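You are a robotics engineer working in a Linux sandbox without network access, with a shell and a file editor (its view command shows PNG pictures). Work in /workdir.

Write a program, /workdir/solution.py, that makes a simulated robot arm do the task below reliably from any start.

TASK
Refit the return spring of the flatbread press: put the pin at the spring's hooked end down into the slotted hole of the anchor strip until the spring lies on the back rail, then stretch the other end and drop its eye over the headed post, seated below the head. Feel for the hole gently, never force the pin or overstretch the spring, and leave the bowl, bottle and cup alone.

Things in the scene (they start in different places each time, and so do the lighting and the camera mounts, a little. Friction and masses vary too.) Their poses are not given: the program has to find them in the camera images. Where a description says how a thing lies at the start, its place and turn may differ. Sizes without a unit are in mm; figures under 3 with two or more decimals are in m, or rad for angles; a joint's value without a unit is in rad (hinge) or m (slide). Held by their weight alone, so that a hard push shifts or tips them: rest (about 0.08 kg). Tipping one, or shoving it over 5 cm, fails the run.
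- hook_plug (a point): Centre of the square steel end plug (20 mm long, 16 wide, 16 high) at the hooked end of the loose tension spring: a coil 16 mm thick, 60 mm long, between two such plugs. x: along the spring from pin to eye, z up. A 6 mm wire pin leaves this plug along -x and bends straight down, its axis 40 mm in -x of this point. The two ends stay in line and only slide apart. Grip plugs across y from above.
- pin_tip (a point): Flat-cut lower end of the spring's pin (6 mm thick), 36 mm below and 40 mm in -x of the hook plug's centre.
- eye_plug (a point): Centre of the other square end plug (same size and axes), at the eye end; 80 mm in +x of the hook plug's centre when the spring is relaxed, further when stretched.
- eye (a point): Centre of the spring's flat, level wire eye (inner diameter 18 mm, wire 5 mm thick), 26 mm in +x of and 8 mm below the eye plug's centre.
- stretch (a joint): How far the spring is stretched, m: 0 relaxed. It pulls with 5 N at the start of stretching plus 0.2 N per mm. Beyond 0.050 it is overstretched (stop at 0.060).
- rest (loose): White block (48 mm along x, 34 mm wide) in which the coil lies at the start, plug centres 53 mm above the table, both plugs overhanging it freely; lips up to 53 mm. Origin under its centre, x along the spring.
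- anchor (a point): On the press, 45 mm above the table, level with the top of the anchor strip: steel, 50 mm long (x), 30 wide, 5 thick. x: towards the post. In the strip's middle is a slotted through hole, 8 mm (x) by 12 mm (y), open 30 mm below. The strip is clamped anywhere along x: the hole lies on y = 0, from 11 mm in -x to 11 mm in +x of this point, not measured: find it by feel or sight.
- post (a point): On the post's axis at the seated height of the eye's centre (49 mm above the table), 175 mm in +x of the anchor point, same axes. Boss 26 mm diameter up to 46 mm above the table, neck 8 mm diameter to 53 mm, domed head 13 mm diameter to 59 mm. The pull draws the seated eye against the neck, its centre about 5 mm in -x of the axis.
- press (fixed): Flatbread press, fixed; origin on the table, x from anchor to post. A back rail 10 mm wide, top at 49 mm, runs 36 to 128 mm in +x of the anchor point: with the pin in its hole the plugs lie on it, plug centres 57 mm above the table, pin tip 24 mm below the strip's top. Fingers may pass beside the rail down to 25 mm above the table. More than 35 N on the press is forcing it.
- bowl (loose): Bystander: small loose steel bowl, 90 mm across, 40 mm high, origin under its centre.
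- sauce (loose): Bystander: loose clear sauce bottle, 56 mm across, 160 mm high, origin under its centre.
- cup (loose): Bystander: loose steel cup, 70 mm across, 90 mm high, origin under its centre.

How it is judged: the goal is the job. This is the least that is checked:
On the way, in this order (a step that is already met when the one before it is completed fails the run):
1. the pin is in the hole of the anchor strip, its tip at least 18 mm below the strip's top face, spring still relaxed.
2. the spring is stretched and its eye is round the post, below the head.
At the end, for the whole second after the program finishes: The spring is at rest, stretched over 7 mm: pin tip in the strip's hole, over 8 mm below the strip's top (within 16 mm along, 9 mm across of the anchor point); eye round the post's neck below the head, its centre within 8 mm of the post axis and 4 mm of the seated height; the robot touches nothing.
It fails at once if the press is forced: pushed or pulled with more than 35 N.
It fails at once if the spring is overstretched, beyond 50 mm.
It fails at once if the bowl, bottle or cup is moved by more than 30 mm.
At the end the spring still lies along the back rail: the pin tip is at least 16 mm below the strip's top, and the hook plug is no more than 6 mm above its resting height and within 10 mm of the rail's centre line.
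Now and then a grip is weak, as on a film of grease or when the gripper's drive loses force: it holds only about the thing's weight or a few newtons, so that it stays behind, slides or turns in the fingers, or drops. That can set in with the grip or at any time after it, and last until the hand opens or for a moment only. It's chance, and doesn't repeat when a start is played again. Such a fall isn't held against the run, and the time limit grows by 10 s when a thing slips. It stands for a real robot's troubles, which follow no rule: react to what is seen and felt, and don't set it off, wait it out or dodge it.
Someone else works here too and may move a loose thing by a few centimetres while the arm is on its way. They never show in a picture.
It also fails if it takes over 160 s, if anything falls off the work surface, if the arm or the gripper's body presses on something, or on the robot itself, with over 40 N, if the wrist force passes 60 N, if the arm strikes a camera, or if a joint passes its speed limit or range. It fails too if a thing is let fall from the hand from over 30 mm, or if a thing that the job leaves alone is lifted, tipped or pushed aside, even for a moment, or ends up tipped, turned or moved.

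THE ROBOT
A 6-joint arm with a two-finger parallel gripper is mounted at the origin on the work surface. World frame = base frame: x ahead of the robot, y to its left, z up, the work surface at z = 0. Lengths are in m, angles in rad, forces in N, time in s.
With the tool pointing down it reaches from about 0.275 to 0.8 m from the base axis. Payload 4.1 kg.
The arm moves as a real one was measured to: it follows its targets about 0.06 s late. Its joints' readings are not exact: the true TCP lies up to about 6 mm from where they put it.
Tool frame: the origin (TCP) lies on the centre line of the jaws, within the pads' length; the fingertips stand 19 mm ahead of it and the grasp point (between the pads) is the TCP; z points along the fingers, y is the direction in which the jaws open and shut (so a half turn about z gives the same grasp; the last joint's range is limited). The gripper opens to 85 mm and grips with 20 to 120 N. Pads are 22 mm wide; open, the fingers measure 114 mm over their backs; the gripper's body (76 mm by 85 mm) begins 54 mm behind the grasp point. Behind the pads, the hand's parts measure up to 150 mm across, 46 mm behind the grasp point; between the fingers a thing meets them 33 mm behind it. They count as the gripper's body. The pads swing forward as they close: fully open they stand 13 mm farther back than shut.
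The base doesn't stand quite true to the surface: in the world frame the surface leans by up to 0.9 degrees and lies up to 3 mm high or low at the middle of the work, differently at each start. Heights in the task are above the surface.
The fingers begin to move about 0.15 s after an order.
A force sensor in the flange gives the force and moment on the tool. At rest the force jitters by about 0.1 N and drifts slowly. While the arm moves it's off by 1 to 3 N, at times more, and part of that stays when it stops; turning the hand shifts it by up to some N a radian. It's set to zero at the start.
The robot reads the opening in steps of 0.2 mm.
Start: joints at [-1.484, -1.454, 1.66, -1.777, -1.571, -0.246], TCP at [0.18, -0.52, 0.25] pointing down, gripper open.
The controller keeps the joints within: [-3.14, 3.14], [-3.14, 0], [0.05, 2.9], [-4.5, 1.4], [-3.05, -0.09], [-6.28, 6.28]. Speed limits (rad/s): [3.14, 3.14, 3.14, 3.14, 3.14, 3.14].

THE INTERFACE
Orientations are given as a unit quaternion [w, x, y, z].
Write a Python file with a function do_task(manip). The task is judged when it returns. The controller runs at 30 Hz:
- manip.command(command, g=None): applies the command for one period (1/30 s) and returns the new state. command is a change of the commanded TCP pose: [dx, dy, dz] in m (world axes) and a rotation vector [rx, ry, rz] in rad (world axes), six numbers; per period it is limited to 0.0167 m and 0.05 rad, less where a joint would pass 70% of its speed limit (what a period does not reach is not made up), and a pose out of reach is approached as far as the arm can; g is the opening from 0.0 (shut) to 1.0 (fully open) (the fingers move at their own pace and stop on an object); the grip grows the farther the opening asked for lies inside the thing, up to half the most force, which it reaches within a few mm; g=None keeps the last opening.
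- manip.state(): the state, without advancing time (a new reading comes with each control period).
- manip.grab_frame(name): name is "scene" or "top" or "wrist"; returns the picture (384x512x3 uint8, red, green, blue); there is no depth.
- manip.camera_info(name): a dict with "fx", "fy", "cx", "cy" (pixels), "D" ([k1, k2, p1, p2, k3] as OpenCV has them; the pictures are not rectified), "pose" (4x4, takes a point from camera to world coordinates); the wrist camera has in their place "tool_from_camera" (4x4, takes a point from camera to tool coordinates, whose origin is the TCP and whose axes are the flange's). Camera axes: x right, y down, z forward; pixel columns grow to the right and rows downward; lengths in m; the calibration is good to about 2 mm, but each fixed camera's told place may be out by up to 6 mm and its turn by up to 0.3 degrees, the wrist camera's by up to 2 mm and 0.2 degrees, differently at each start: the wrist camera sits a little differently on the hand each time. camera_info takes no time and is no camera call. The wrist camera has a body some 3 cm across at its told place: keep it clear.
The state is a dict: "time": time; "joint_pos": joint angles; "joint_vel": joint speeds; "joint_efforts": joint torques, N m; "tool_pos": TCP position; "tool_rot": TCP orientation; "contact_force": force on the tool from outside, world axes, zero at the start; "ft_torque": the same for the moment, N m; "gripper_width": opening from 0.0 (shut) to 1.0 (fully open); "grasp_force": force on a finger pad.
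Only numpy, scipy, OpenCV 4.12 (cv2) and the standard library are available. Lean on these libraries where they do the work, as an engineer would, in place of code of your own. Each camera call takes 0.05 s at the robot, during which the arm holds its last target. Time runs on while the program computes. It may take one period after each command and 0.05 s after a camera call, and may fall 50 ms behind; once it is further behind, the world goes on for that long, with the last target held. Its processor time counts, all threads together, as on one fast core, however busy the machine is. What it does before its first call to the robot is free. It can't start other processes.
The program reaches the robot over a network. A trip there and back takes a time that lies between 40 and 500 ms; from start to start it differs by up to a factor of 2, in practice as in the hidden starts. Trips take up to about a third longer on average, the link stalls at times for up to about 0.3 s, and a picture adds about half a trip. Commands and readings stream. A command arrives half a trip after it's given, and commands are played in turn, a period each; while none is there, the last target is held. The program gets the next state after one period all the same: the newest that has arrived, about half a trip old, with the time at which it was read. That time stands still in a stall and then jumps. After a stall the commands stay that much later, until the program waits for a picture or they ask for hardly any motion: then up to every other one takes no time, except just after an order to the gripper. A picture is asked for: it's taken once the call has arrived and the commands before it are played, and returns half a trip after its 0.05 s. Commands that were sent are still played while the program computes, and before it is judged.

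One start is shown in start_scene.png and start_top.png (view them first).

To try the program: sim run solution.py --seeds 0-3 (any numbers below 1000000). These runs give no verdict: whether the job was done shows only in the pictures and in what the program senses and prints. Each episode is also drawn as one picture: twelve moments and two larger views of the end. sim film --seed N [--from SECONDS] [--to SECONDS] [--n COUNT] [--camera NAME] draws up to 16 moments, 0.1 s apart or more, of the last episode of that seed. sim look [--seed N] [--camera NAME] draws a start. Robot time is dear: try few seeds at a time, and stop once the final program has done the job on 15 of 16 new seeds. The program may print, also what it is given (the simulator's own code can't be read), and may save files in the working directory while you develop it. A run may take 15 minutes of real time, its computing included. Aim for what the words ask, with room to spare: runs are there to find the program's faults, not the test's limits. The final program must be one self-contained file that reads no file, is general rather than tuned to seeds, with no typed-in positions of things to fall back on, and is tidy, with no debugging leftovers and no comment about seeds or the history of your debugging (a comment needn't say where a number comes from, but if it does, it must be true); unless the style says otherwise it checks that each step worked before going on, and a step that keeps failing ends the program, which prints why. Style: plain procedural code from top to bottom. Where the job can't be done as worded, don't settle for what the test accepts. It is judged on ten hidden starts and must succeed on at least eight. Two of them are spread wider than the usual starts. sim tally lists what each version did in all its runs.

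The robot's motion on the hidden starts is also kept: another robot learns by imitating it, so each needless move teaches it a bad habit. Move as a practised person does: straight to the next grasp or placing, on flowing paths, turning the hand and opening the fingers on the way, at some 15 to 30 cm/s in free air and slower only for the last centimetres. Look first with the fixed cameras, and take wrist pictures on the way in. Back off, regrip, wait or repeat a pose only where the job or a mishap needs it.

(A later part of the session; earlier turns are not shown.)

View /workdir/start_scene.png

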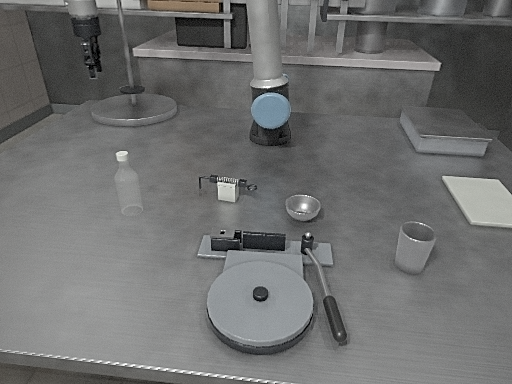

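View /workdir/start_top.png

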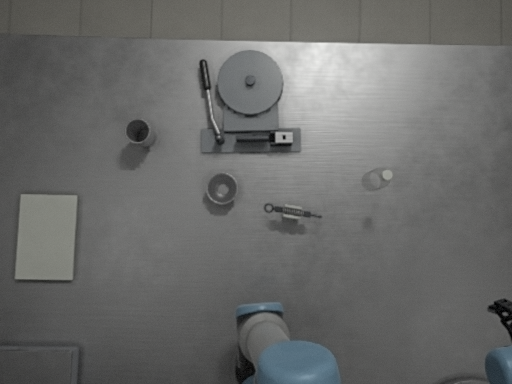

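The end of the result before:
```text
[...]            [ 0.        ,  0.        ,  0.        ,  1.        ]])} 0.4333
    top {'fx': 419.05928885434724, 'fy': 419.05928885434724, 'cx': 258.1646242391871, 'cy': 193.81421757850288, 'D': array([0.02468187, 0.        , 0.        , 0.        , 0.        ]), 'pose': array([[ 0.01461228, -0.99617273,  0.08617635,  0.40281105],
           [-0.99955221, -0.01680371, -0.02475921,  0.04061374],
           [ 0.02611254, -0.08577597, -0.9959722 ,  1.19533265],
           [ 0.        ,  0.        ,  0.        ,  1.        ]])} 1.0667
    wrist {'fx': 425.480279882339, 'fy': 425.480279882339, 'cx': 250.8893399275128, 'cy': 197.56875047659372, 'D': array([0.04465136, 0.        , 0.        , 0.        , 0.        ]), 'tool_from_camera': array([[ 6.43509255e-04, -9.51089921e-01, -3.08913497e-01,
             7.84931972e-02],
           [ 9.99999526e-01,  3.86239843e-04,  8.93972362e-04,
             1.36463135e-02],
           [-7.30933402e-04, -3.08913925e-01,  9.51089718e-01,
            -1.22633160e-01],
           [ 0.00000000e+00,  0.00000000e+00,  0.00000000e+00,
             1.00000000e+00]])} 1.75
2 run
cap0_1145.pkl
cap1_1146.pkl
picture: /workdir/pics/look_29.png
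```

```bash
cd /workdir; cat > mont.py <<'E'
import cv2,numpy as np
for k in range(2):
    ims=[cv2.imread(f'pics/look_{6+i+12*k}.png')[10:290,80:450] for i in range(12)]
    ims=[cv2.resize(i,None,fx=1.35,fy=1.35,interpolation=cv2.INTER_CUBIC) for i in ims]
    cv2.imwrite(f'd/m{k}.png',np.vstack([np.hstack(ims[r*4:r*4+4]) for r in range(3)]))
E
python mont.py; ls pics | head -50
```

View /workdir/d/m0.png

View /workdir/d/m1.png

```text
look_1.png
look_10.png
look_11.png
look_12.png
look_13.png
look_14.png
look_15.png
look_16.png
look_17.png
look_18.png
look_19.png
look_2.png
look_20.png
look_21.png
look_22.png
look_23.png
look_24.png
look_25.png
look_26.png
look_27.png
look_28.png
look_29.png
look_3.png
look_4.png
look_5.png
look_6.png
look_7.png
look_8.png
look_9.png
```

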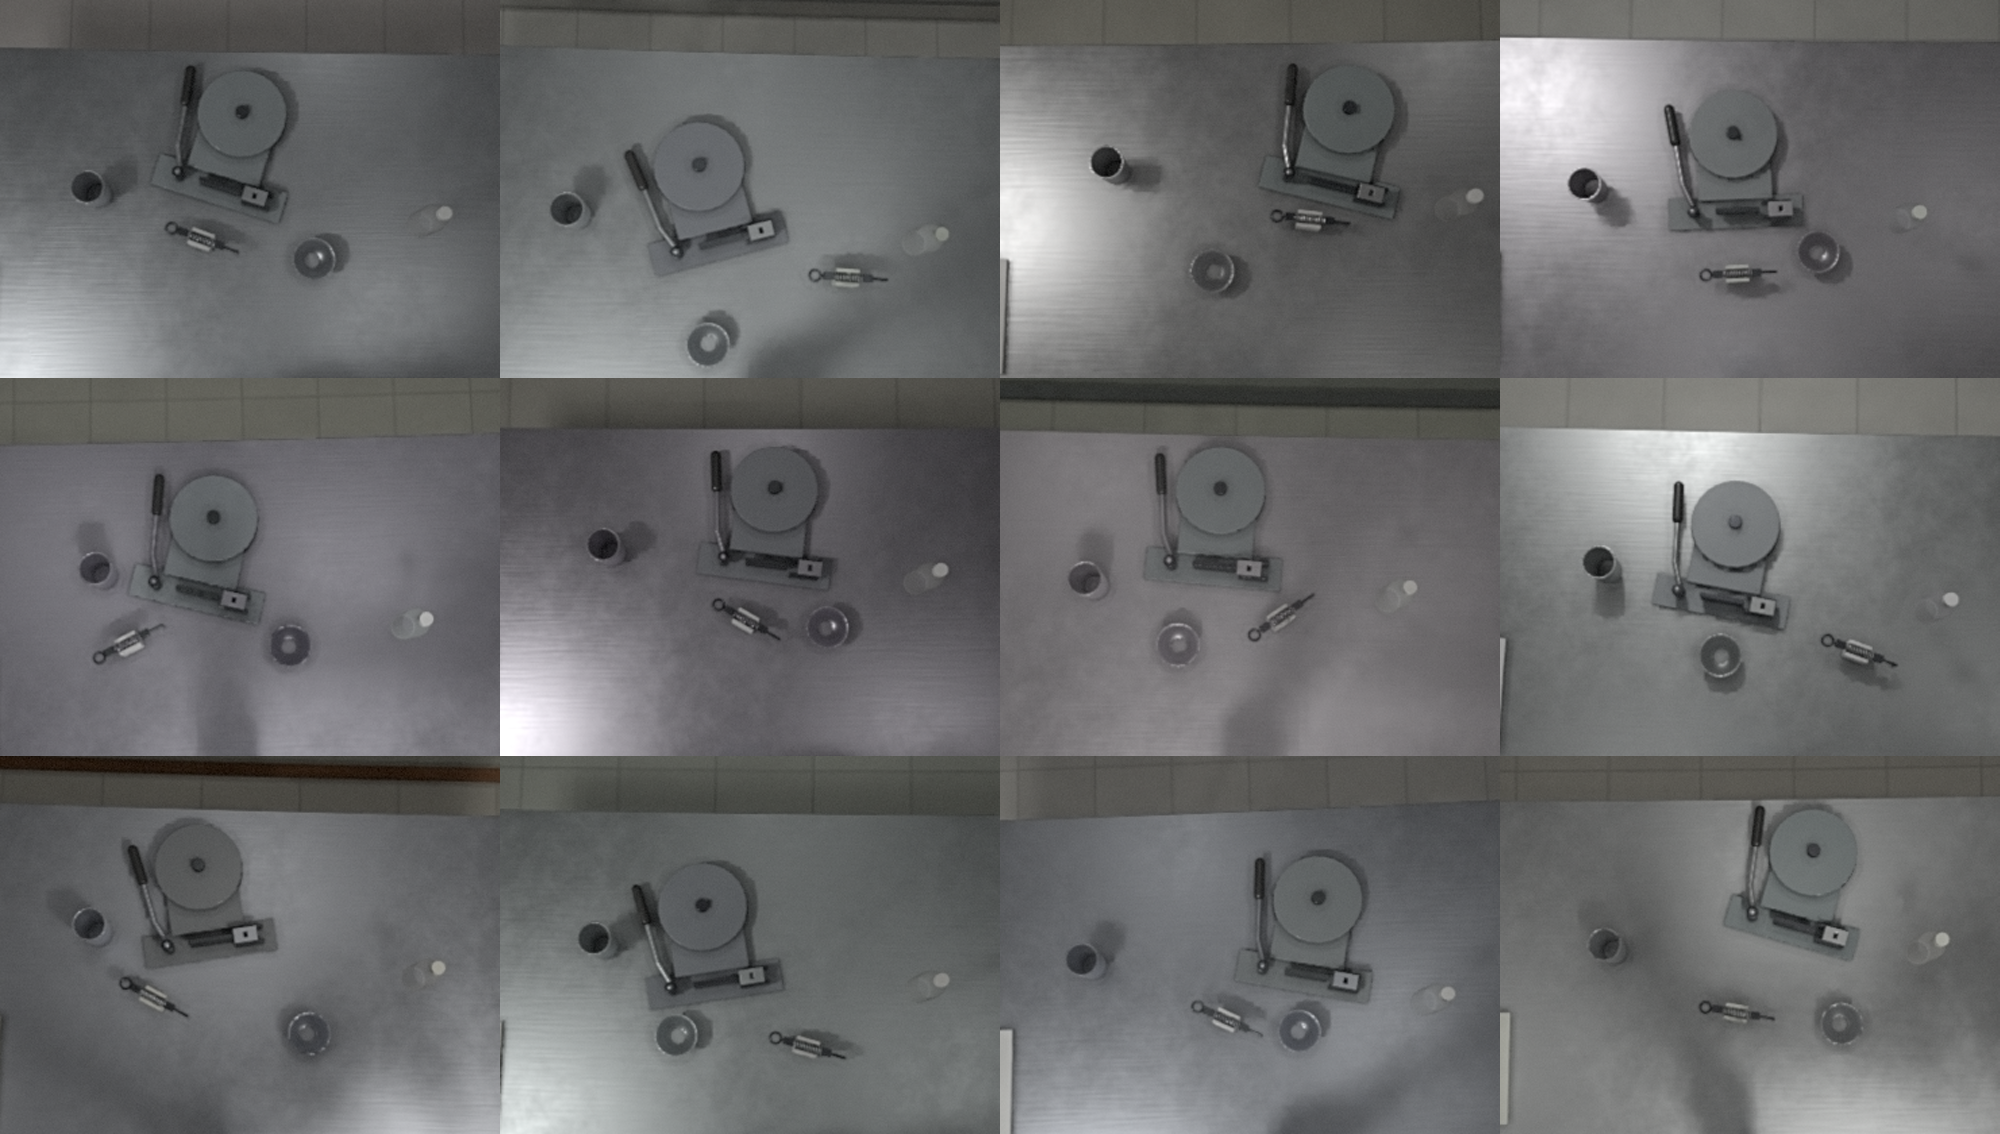

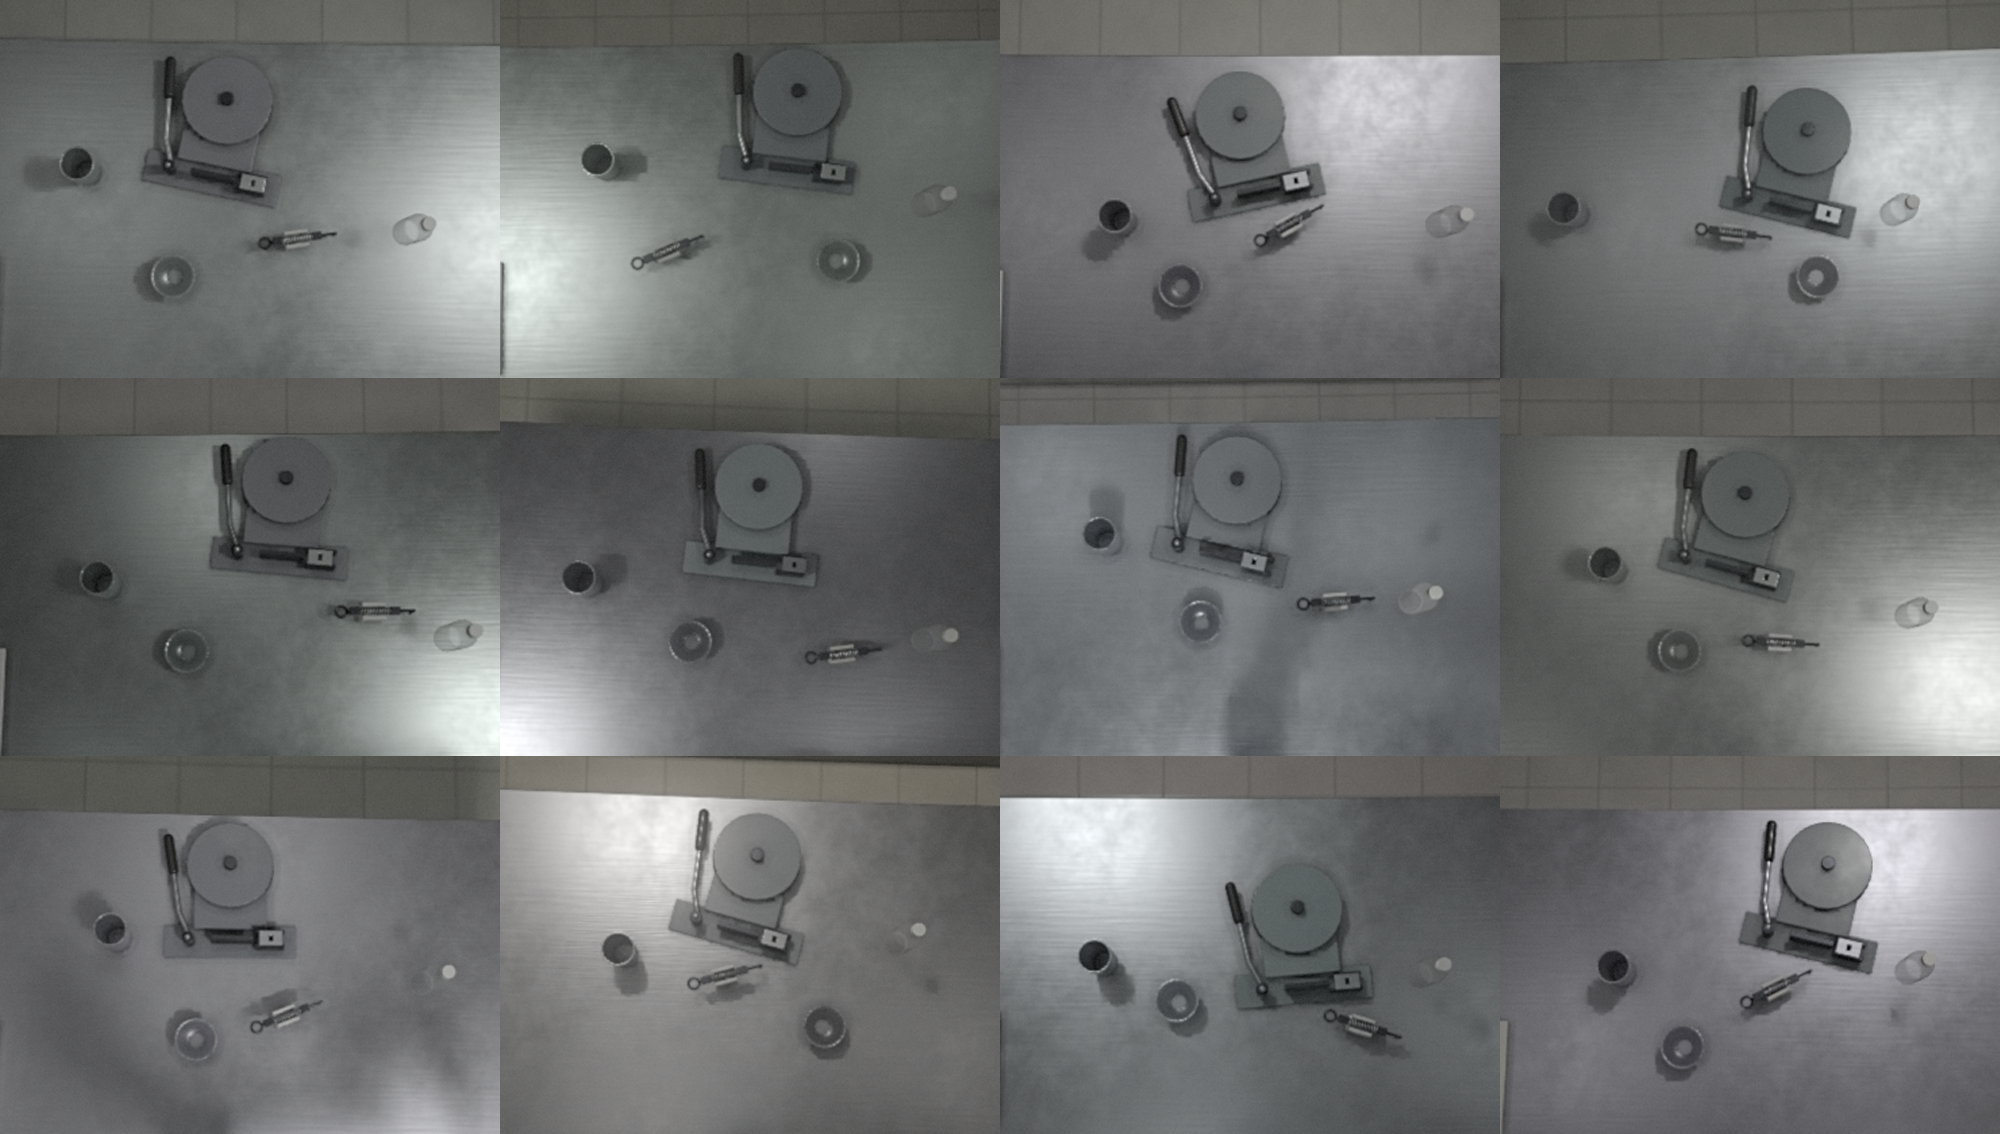

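```bash
cd /workdir; cat > rect.py <<'E'
import cv2,numpy as np,pickle,glob
def project(P,cam):
    T=cam['pose']; p=(P-T[:3,3])@T[:3,:3]; u=p[...,:2]/p[...,2:]
    u=u*(1+cam['D'][0]*(u**2).sum(-1,keepdims=True))
    return u*[cam['fx'],cam['fy']]+[cam['cx'],cam['cy']]
def rect(img,cam,xs,ys,z):
    X,Y=np.meshgrid(xs,ys,indexing='ij'); uv=project(np.dstack([X,Y,np.full_like(X,z)]),cam).astype(np.float32)
    return cv2.remap(img,uv[...,0],uv[...,1],cv2.INTER_CUBIC)
if __name__=='__main__':
  o=[]
  for f in sorted(glob.glob('d/cap*.pkl')):
    d=pickle.load(open(f,'rb'))
    r=rect(d['top'],d['top_i'],np.arange(.35,.85,.0005),np.arange(-.25,.25,.0005),.05)
    r=cv2.convertScaleAbs(r,alpha=1.7)
    for k in range(0,1000,100):
        cv2.putText(r,'%.2f'%(.35+k*.0005),(0,k+4),0,.4,(0,255,255));cv2.putText(r,'%.2f'%(-.25+k*.0005),(k,12),0,.4,(0,255,255))
    o.append(r)
  cv2.imwrite('d/r.png',np.hstack(o))
E
python rect.py
```

View /workdir/d/r.png

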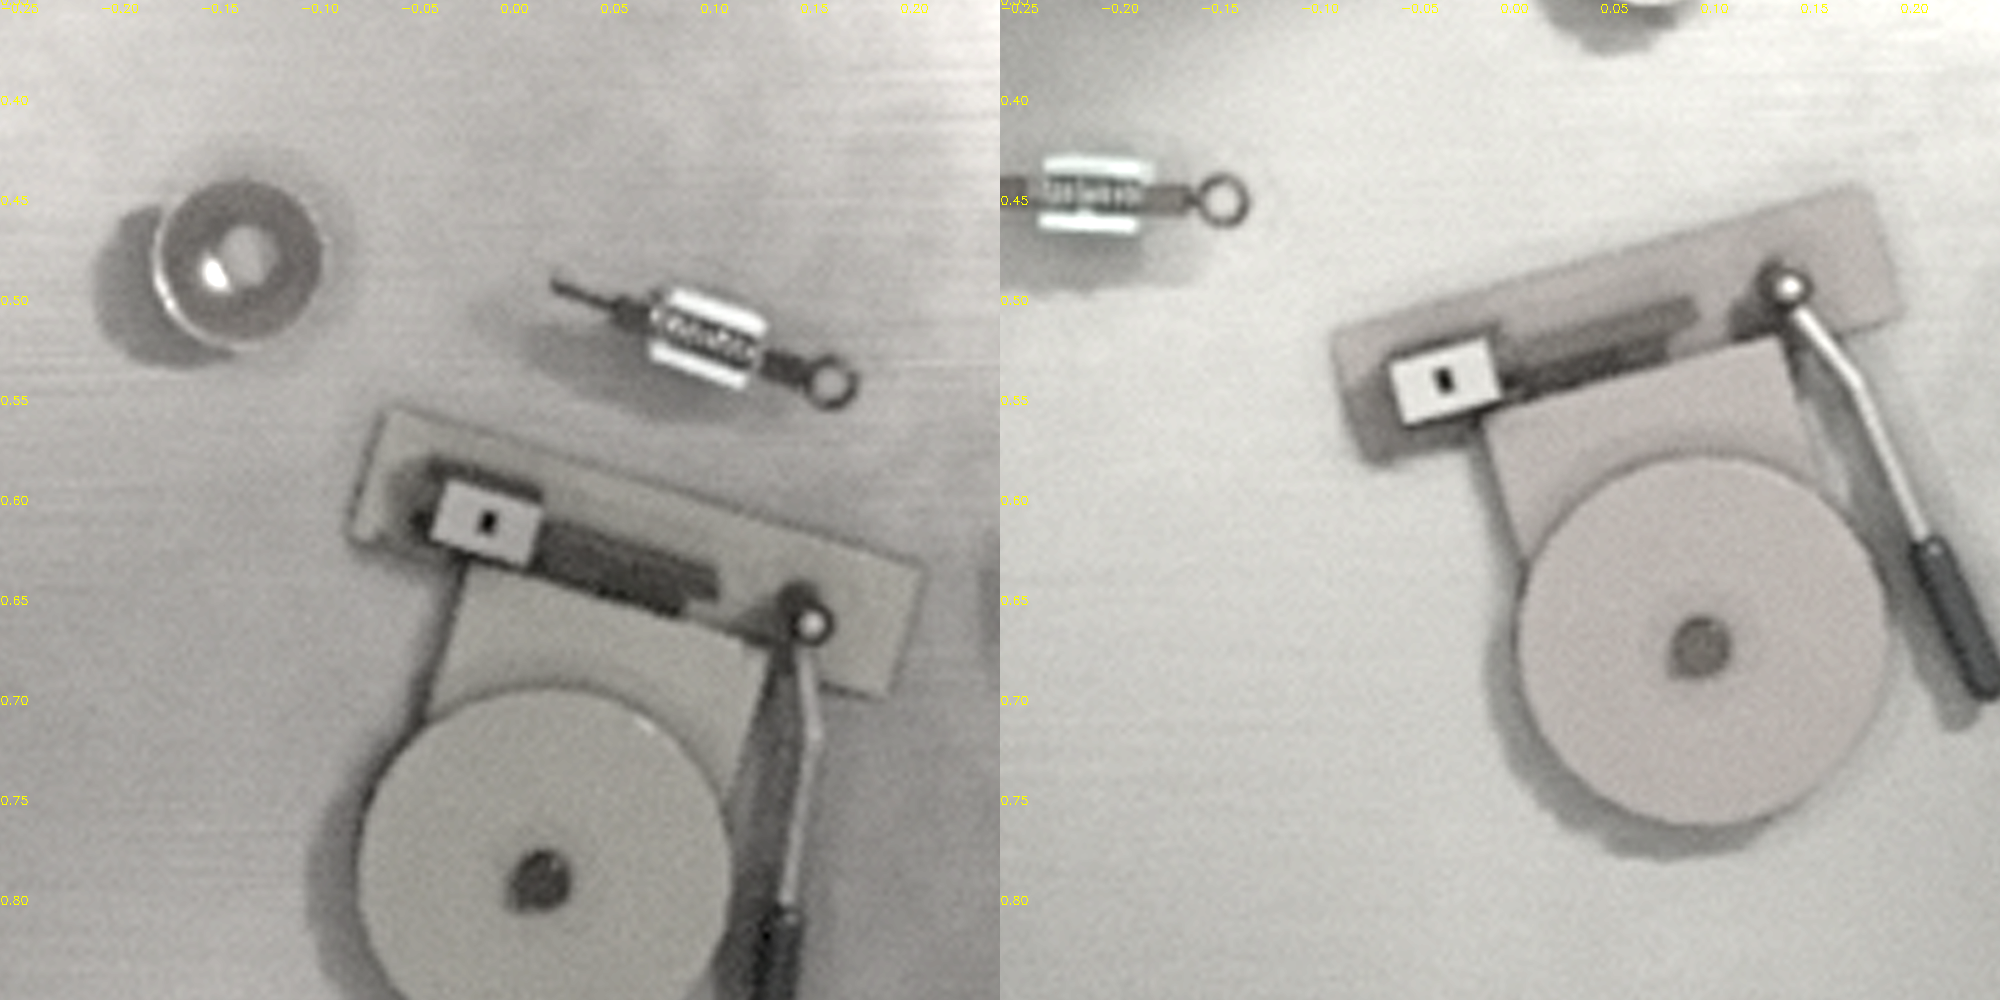

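```bash
cd /workdir; cat > ex1.py <<'E'
import numpy as np, cv2, pickle, os
from scipy.spatial.transform import Rotation as Ro
def do_task(m):
    s=m.state(); log=[]; pics=[]
    cmd=[np.array(s['tool_pos']),Ro.from_quat(s['tool_rot'],scalar_first=True)]
    def down(yaw): return Ro.from_euler('z',yaw+np.pi)*Ro.from_euler('x',np.pi)
    def go(p,R,g=None,v=.25):
        p0,R0=cmd; dr=(R*R0.inv()).as_rotvec(); n=int(max(np.linalg.norm(p-p0)/v,np.linalg.norm(dr)/.7,.5)*30); u0=0
        for i in range(1,n+1):
            t=i/n; u=t**3*(10-15*t+6*t*t)
            st=m.command(np.r_[(p-p0)*(u-u0),dr*(u-u0)],g); log.append((st,p0+(p-p0)*u)); u0=u
        cmd[:]=[p,R]
    def pic():
        for i in range(3): m.command(np.zeros(6))
        im=m.grab_frame('wrist'); pics.append((im,m.state(),m.camera_info('wrist'),cmd[0]))
    seed=0 if m.camera_info('top')['pose'][0,3]<.395 else 1
    eye,sy,hole,post=[((.541,.158),70.8,(.611,-.006),(.661,.156)),((.45,-.139),87,(.54,-.028),(.493,.144))][seed]
    sy=np.radians(sy); e=np.array([np.cos(sy),np.sin(sy),0]); plug=np.r_[eye,0]-.026*e
    d=np.r_[post,0]-np.r_[hole,0]; py=np.arctan2(d[1],d[0]); d/=np.linalg.norm(d); post=np.r_[post,0]
    Z=np.array([0,0,1.])
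    go(plug-.05*e+.22*Z,down(sy),.5); pic()
    go(plug-.04*e+.14*Z,down(sy)); pic()
    go(plug+.10*Z,down(sy)); pic()
    go(post-.10*d+.2*Z,down(py),.2); pic()
    go(post-.10*d+.12*Z,down(py)); pic()
    go(post-.135*d+.11*Z,down(py)); pic()
    go(post-.03*d+.11*Z,down(py)); pic()
    pickle.dump((pics,log),open(f'/workdir/d/ex1_{seed}.pkl','wb'))
E
sim run ex1.py --seeds 0-1
python - <<'E'
import pickle,cv2,numpy as np
for s in (0,1):
    pics,log=pickle.load(open(f'/workdir/d/ex1_{s}.pkl','rb'))
    ims=[p[0][...,::-1] for p in pics]; ims+= [ims[0]*0]*2
    cv2.imwrite(f'/workdir/d/m{s}.png',cv2.resize(np.vstack([np.hstack(ims[r*3:r*3+3]) for r in range(3)]),None,fx=1.3,fy=1.3,interpolation=cv2.INTER_CUBIC))
    for p in pics: print(p[1]['time'],(p[1]['tool_pos']-p[3])*1e3,p[1]['contact_force'],p[1]['ft_torque'],p[1]['gripper_width'])
E
```

View /workdir/d/m0.png

View /workdir/d/m1.png

```text
seed 0: ran (13.51 s)
  peaks (forces smoothed over 0.04 s; joint_speed as a share of its limit): {'wrist_N': 4.77, 'joint_speed': 0.5}
seed 1: ran (11.84 s)
  peaks (forces smoothed over 0.04 s; joint_speed as a share of its limit): {'wrist_N': 5.11, 'joint_speed': 0.44}
seed 0 drawn, picture: /workdir/pics/film_4_0.png
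seed 1 drawn, picture: /workdir/pics/film_4_1.png
2 run
3.425 [ 0.01079727 -0.01594879  0.02191442] [ 3.99530627 -2.18644165 -0.30179876] [-0.06324056 -0.12619882  0.0014891 ] 0.5000702576112412
4.8167 [0.0053882  0.00454166 0.0026976 ] [ 3.51064691 -2.0467214   0.13555018] [-0.08050264 -0.12540276  0.00985416] 0.5000702576112412
6.275 [0.02146684 0.00064192 0.00540134] [ 3.66103387 -2.0644574  -0.03152253] [-0.08064598 -0.12820279  0.000693  ] 0.5000702576112412
7.8833 [ 0.01928045 -0.0205887  -0.00330478] [ 3.71427597 -1.94147659 -0.31207078] [-0.04646184 -0.12422058  0.00620122] 0.20040983606557378
9.2167 [ 0.02451278 -0.00794931  0.02128295] [ 3.16775622 -2.23260137  0.17948702] [-0.07759459 -0.10454651  0.00311406] 0.20040983606557378
10.6417 [ 0.01588601 -0.00063787  0.01348376] [ 3.41404676 -1.78212487 -0.06760569] [-0.0686172  -0.10928299  0.00926393] 0.20040983606557378
11.95 [0.01718962 0.0037611  0.01920664] [ 3.68519118 -2.08939831 -0.35823693] [-0.07951764 -0.1202334  -0.00881788] 0.20040983606557378
2.15 [-0.01762658  0.00274332 -0.00052403] [-1.77690077 -0.74592694  0.02107203] [-0.00772294  0.00149745 -0.01395833] 0.5000702576112412
3.5167 [-0.0039261  -0.02205582  0.03056384] [-1.41657878 -0.41571195  0.07389393] [-0.0058311  -0.00164495 -0.03289987] 0.5000702576112412
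4.775 [-0.01344582  0.0126724  -0.00898431] [-1.50825206 -0.76370785  0.14318194] [-0.00341465  0.00669851 -0.01944962] 0.5000702576112412
6.4917 [-0.01201933 -0.00208151 -0.00693311] [-0.72510752 -0.07595596 -0.26121293] [-0.0075103   0.02010621 -0.00123059] 0.20040983606557378
7.75 [-0.01378516  0.01662419 -0.01619986] [-0.21496063 -0.124792    0.31181064] [-0.01589905 -0.00093047 -0.0112806 ] 0.20040983606557378
9.0333 [-0.00842681  0.01148503 -0.01832858] [-0.1030272  -0.00456333  0.09795825] [-0.01940278  0.0013404   0.00278286] 0.20040983606557378
10.3583 [-0.00320181  0.00128987 -0.00377772] [-0.02278233 -0.28428279 -0.16208048] [-0.01226442 -0.00930208  0.00435705] 0.20040983606557378
```

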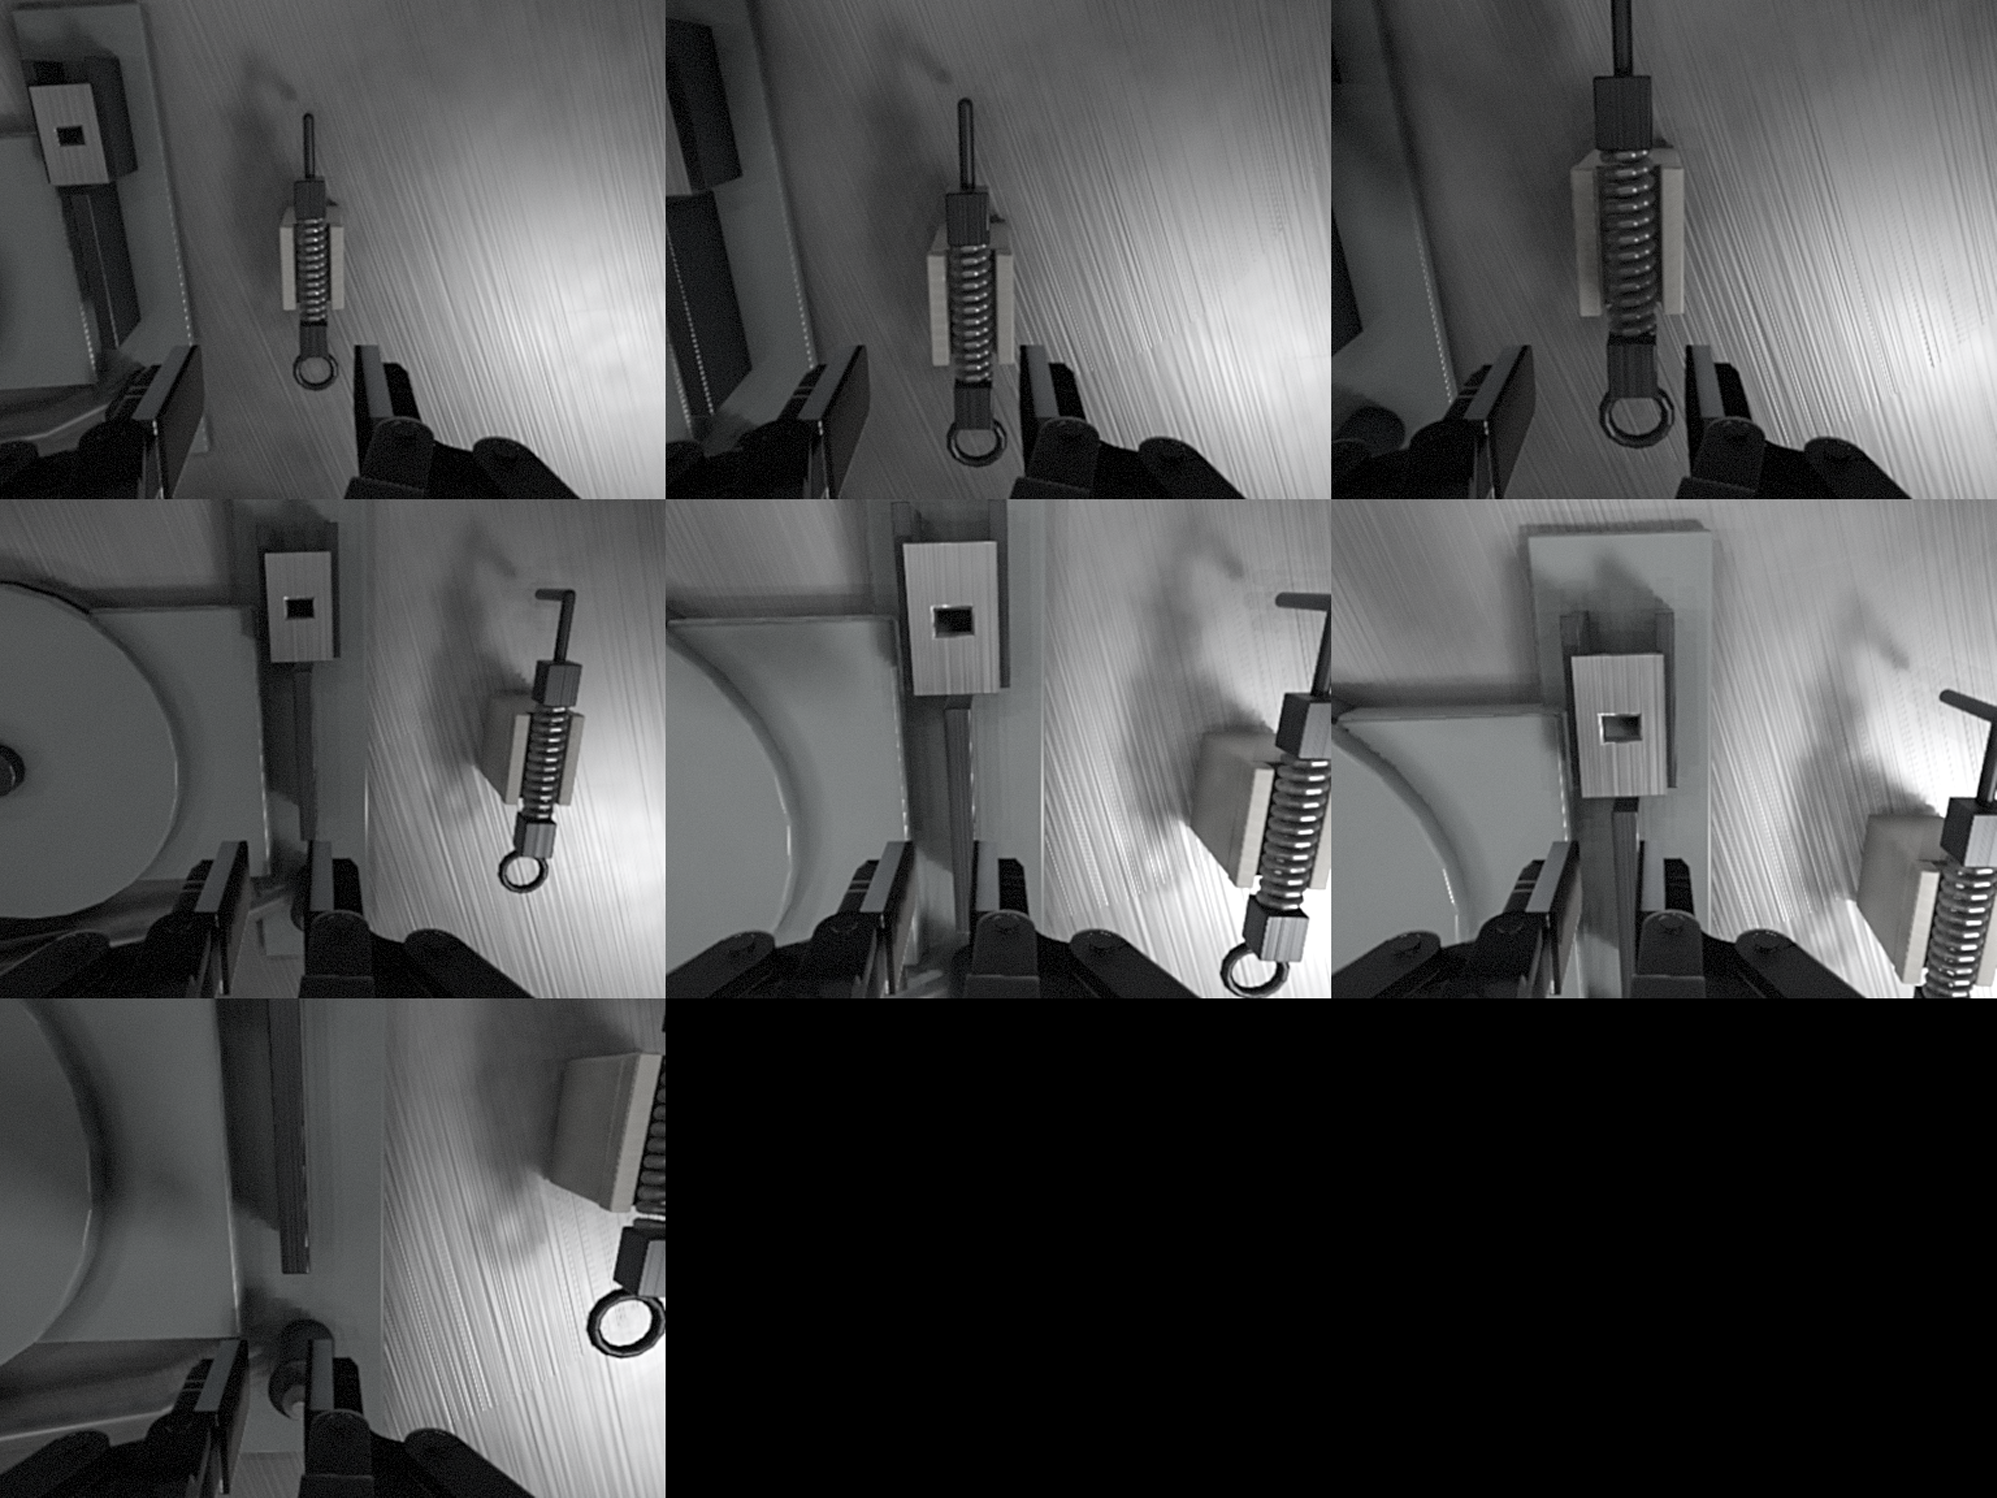

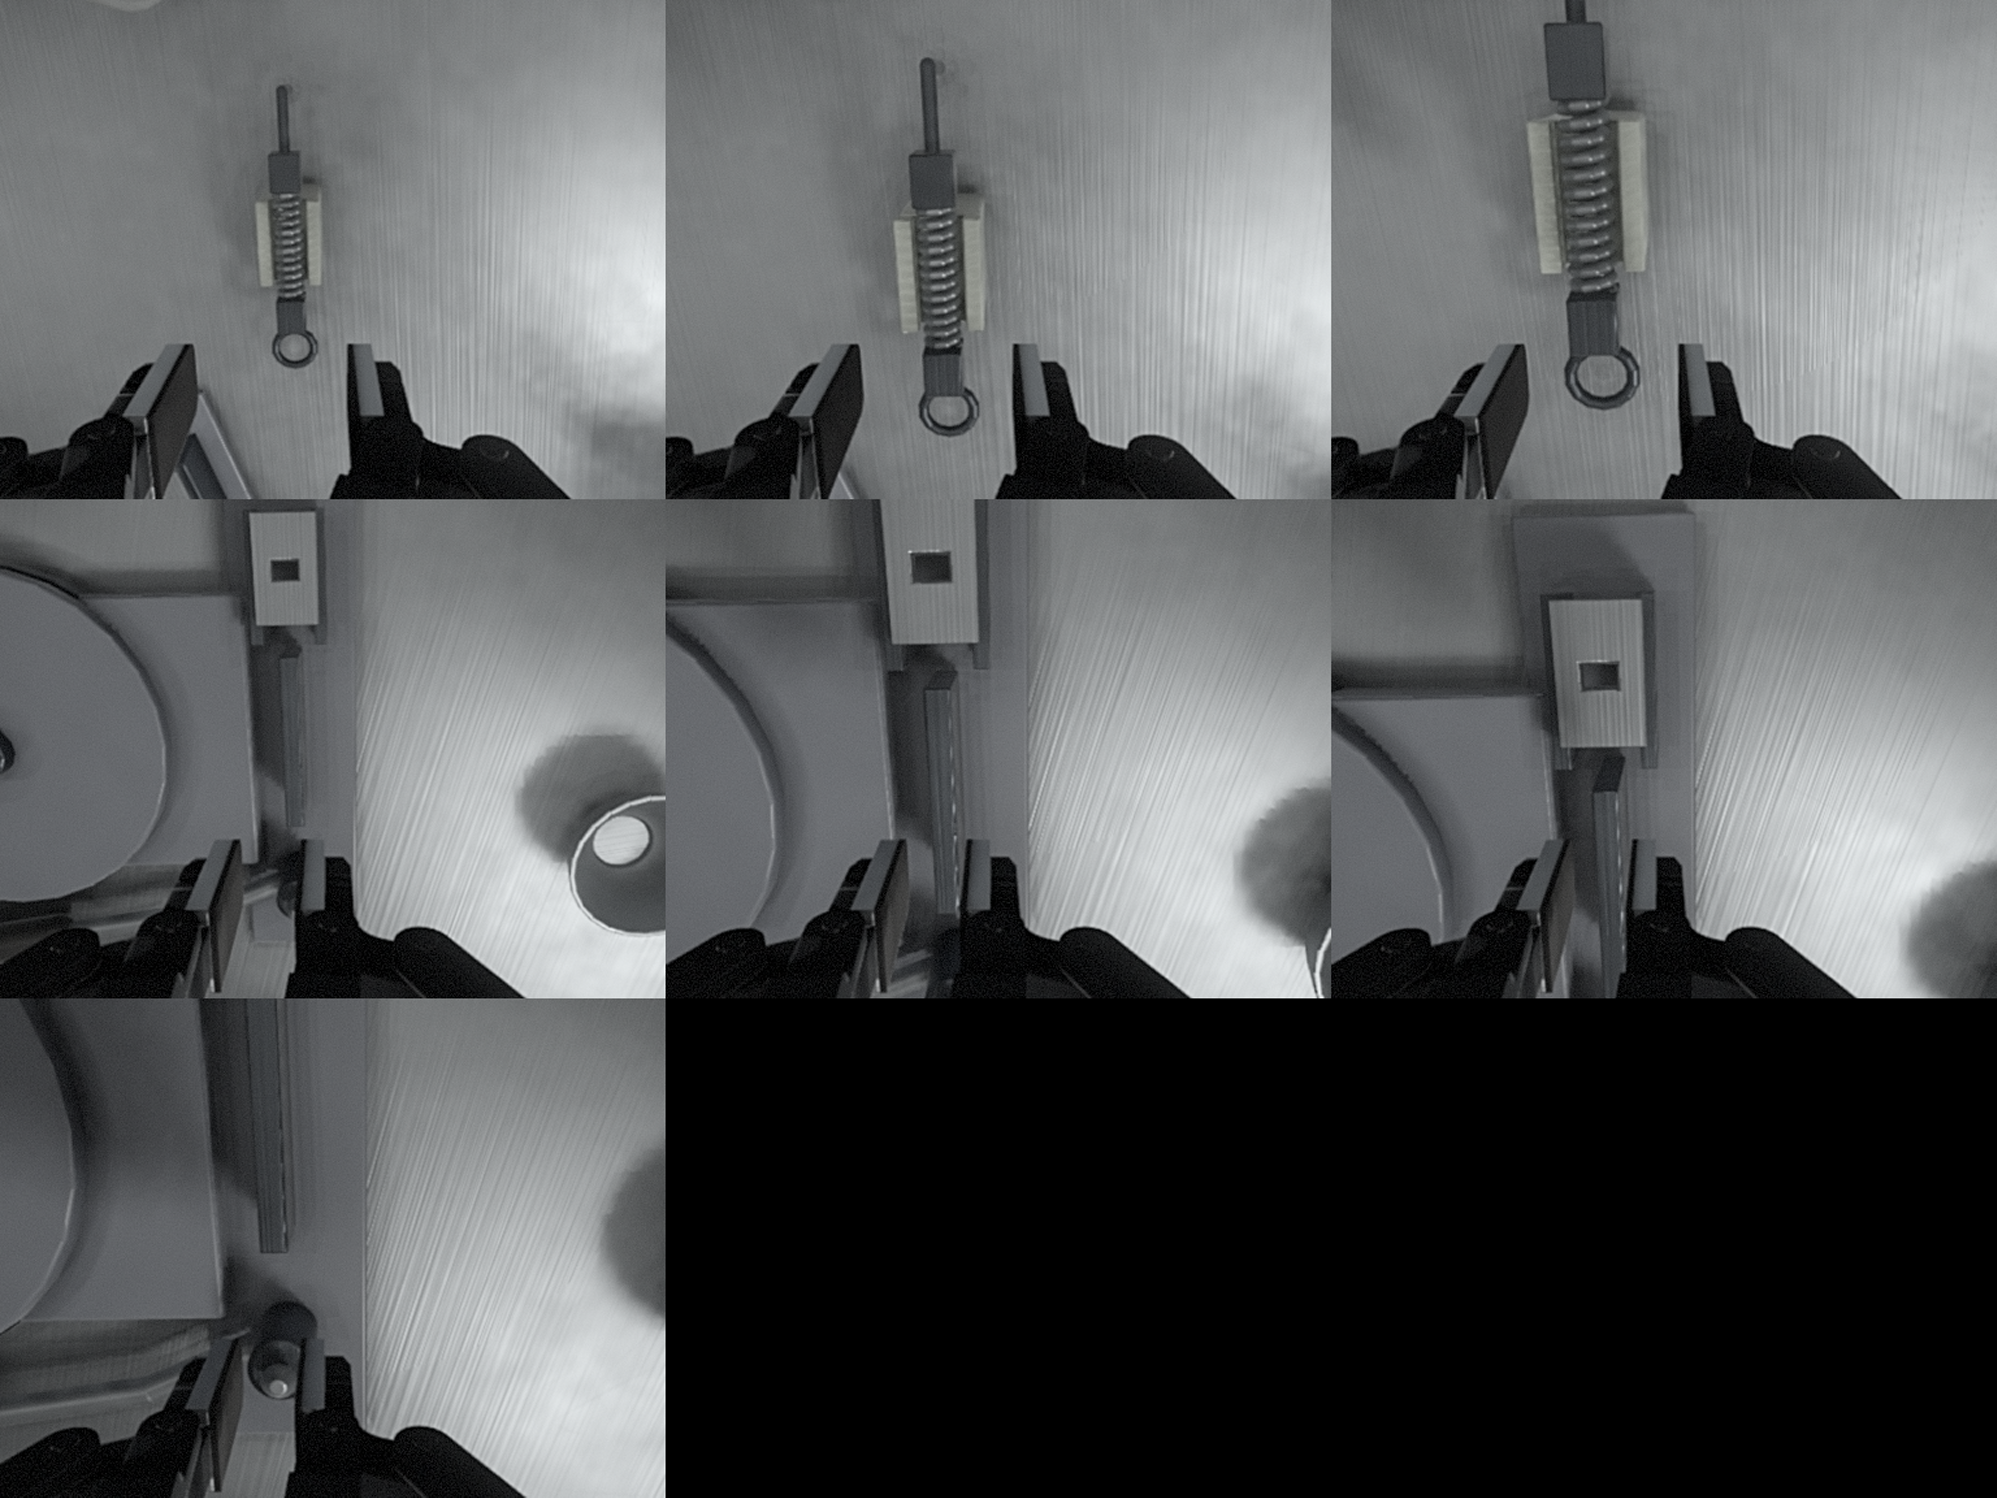

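```bash
cd /workdir; python - <<'E'
import pickle,cv2,numpy as np
o=[]
for s in (0,1):
    pics,log=pickle.load(open(f'/workdir/d/ex1_{s}.pkl','rb'))
    row=[]
    for k in (4,5,6):
        im=pics[k][0][:,120:320,::-1]
        im=(255*(im/255.)**.6).astype(np.uint8)
        im=cv2.normalize(im,None,0,255,cv2.NORM_MINMAX)
        row.append(cv2.resize(im,None,fx=2.4,fy=2.4,interpolation=cv2.INTER_CUBIC))
    o.append(np.hstack(row))
cv2.imwrite('d/m0.png',np.vstack(o))
d=pickle.load(open('d/cap0_1145.pkl','rb'))
im=cv2.imread('start_scene.png')
cv2.imwrite('d/m1.png',cv2.resize(im[165:360,180:370],None,fx=6,fy=6,interpolation=cv2.INTER_CUBIC))
E
```

View /workdir/d/m0.png

View /workdir/d/m1.png

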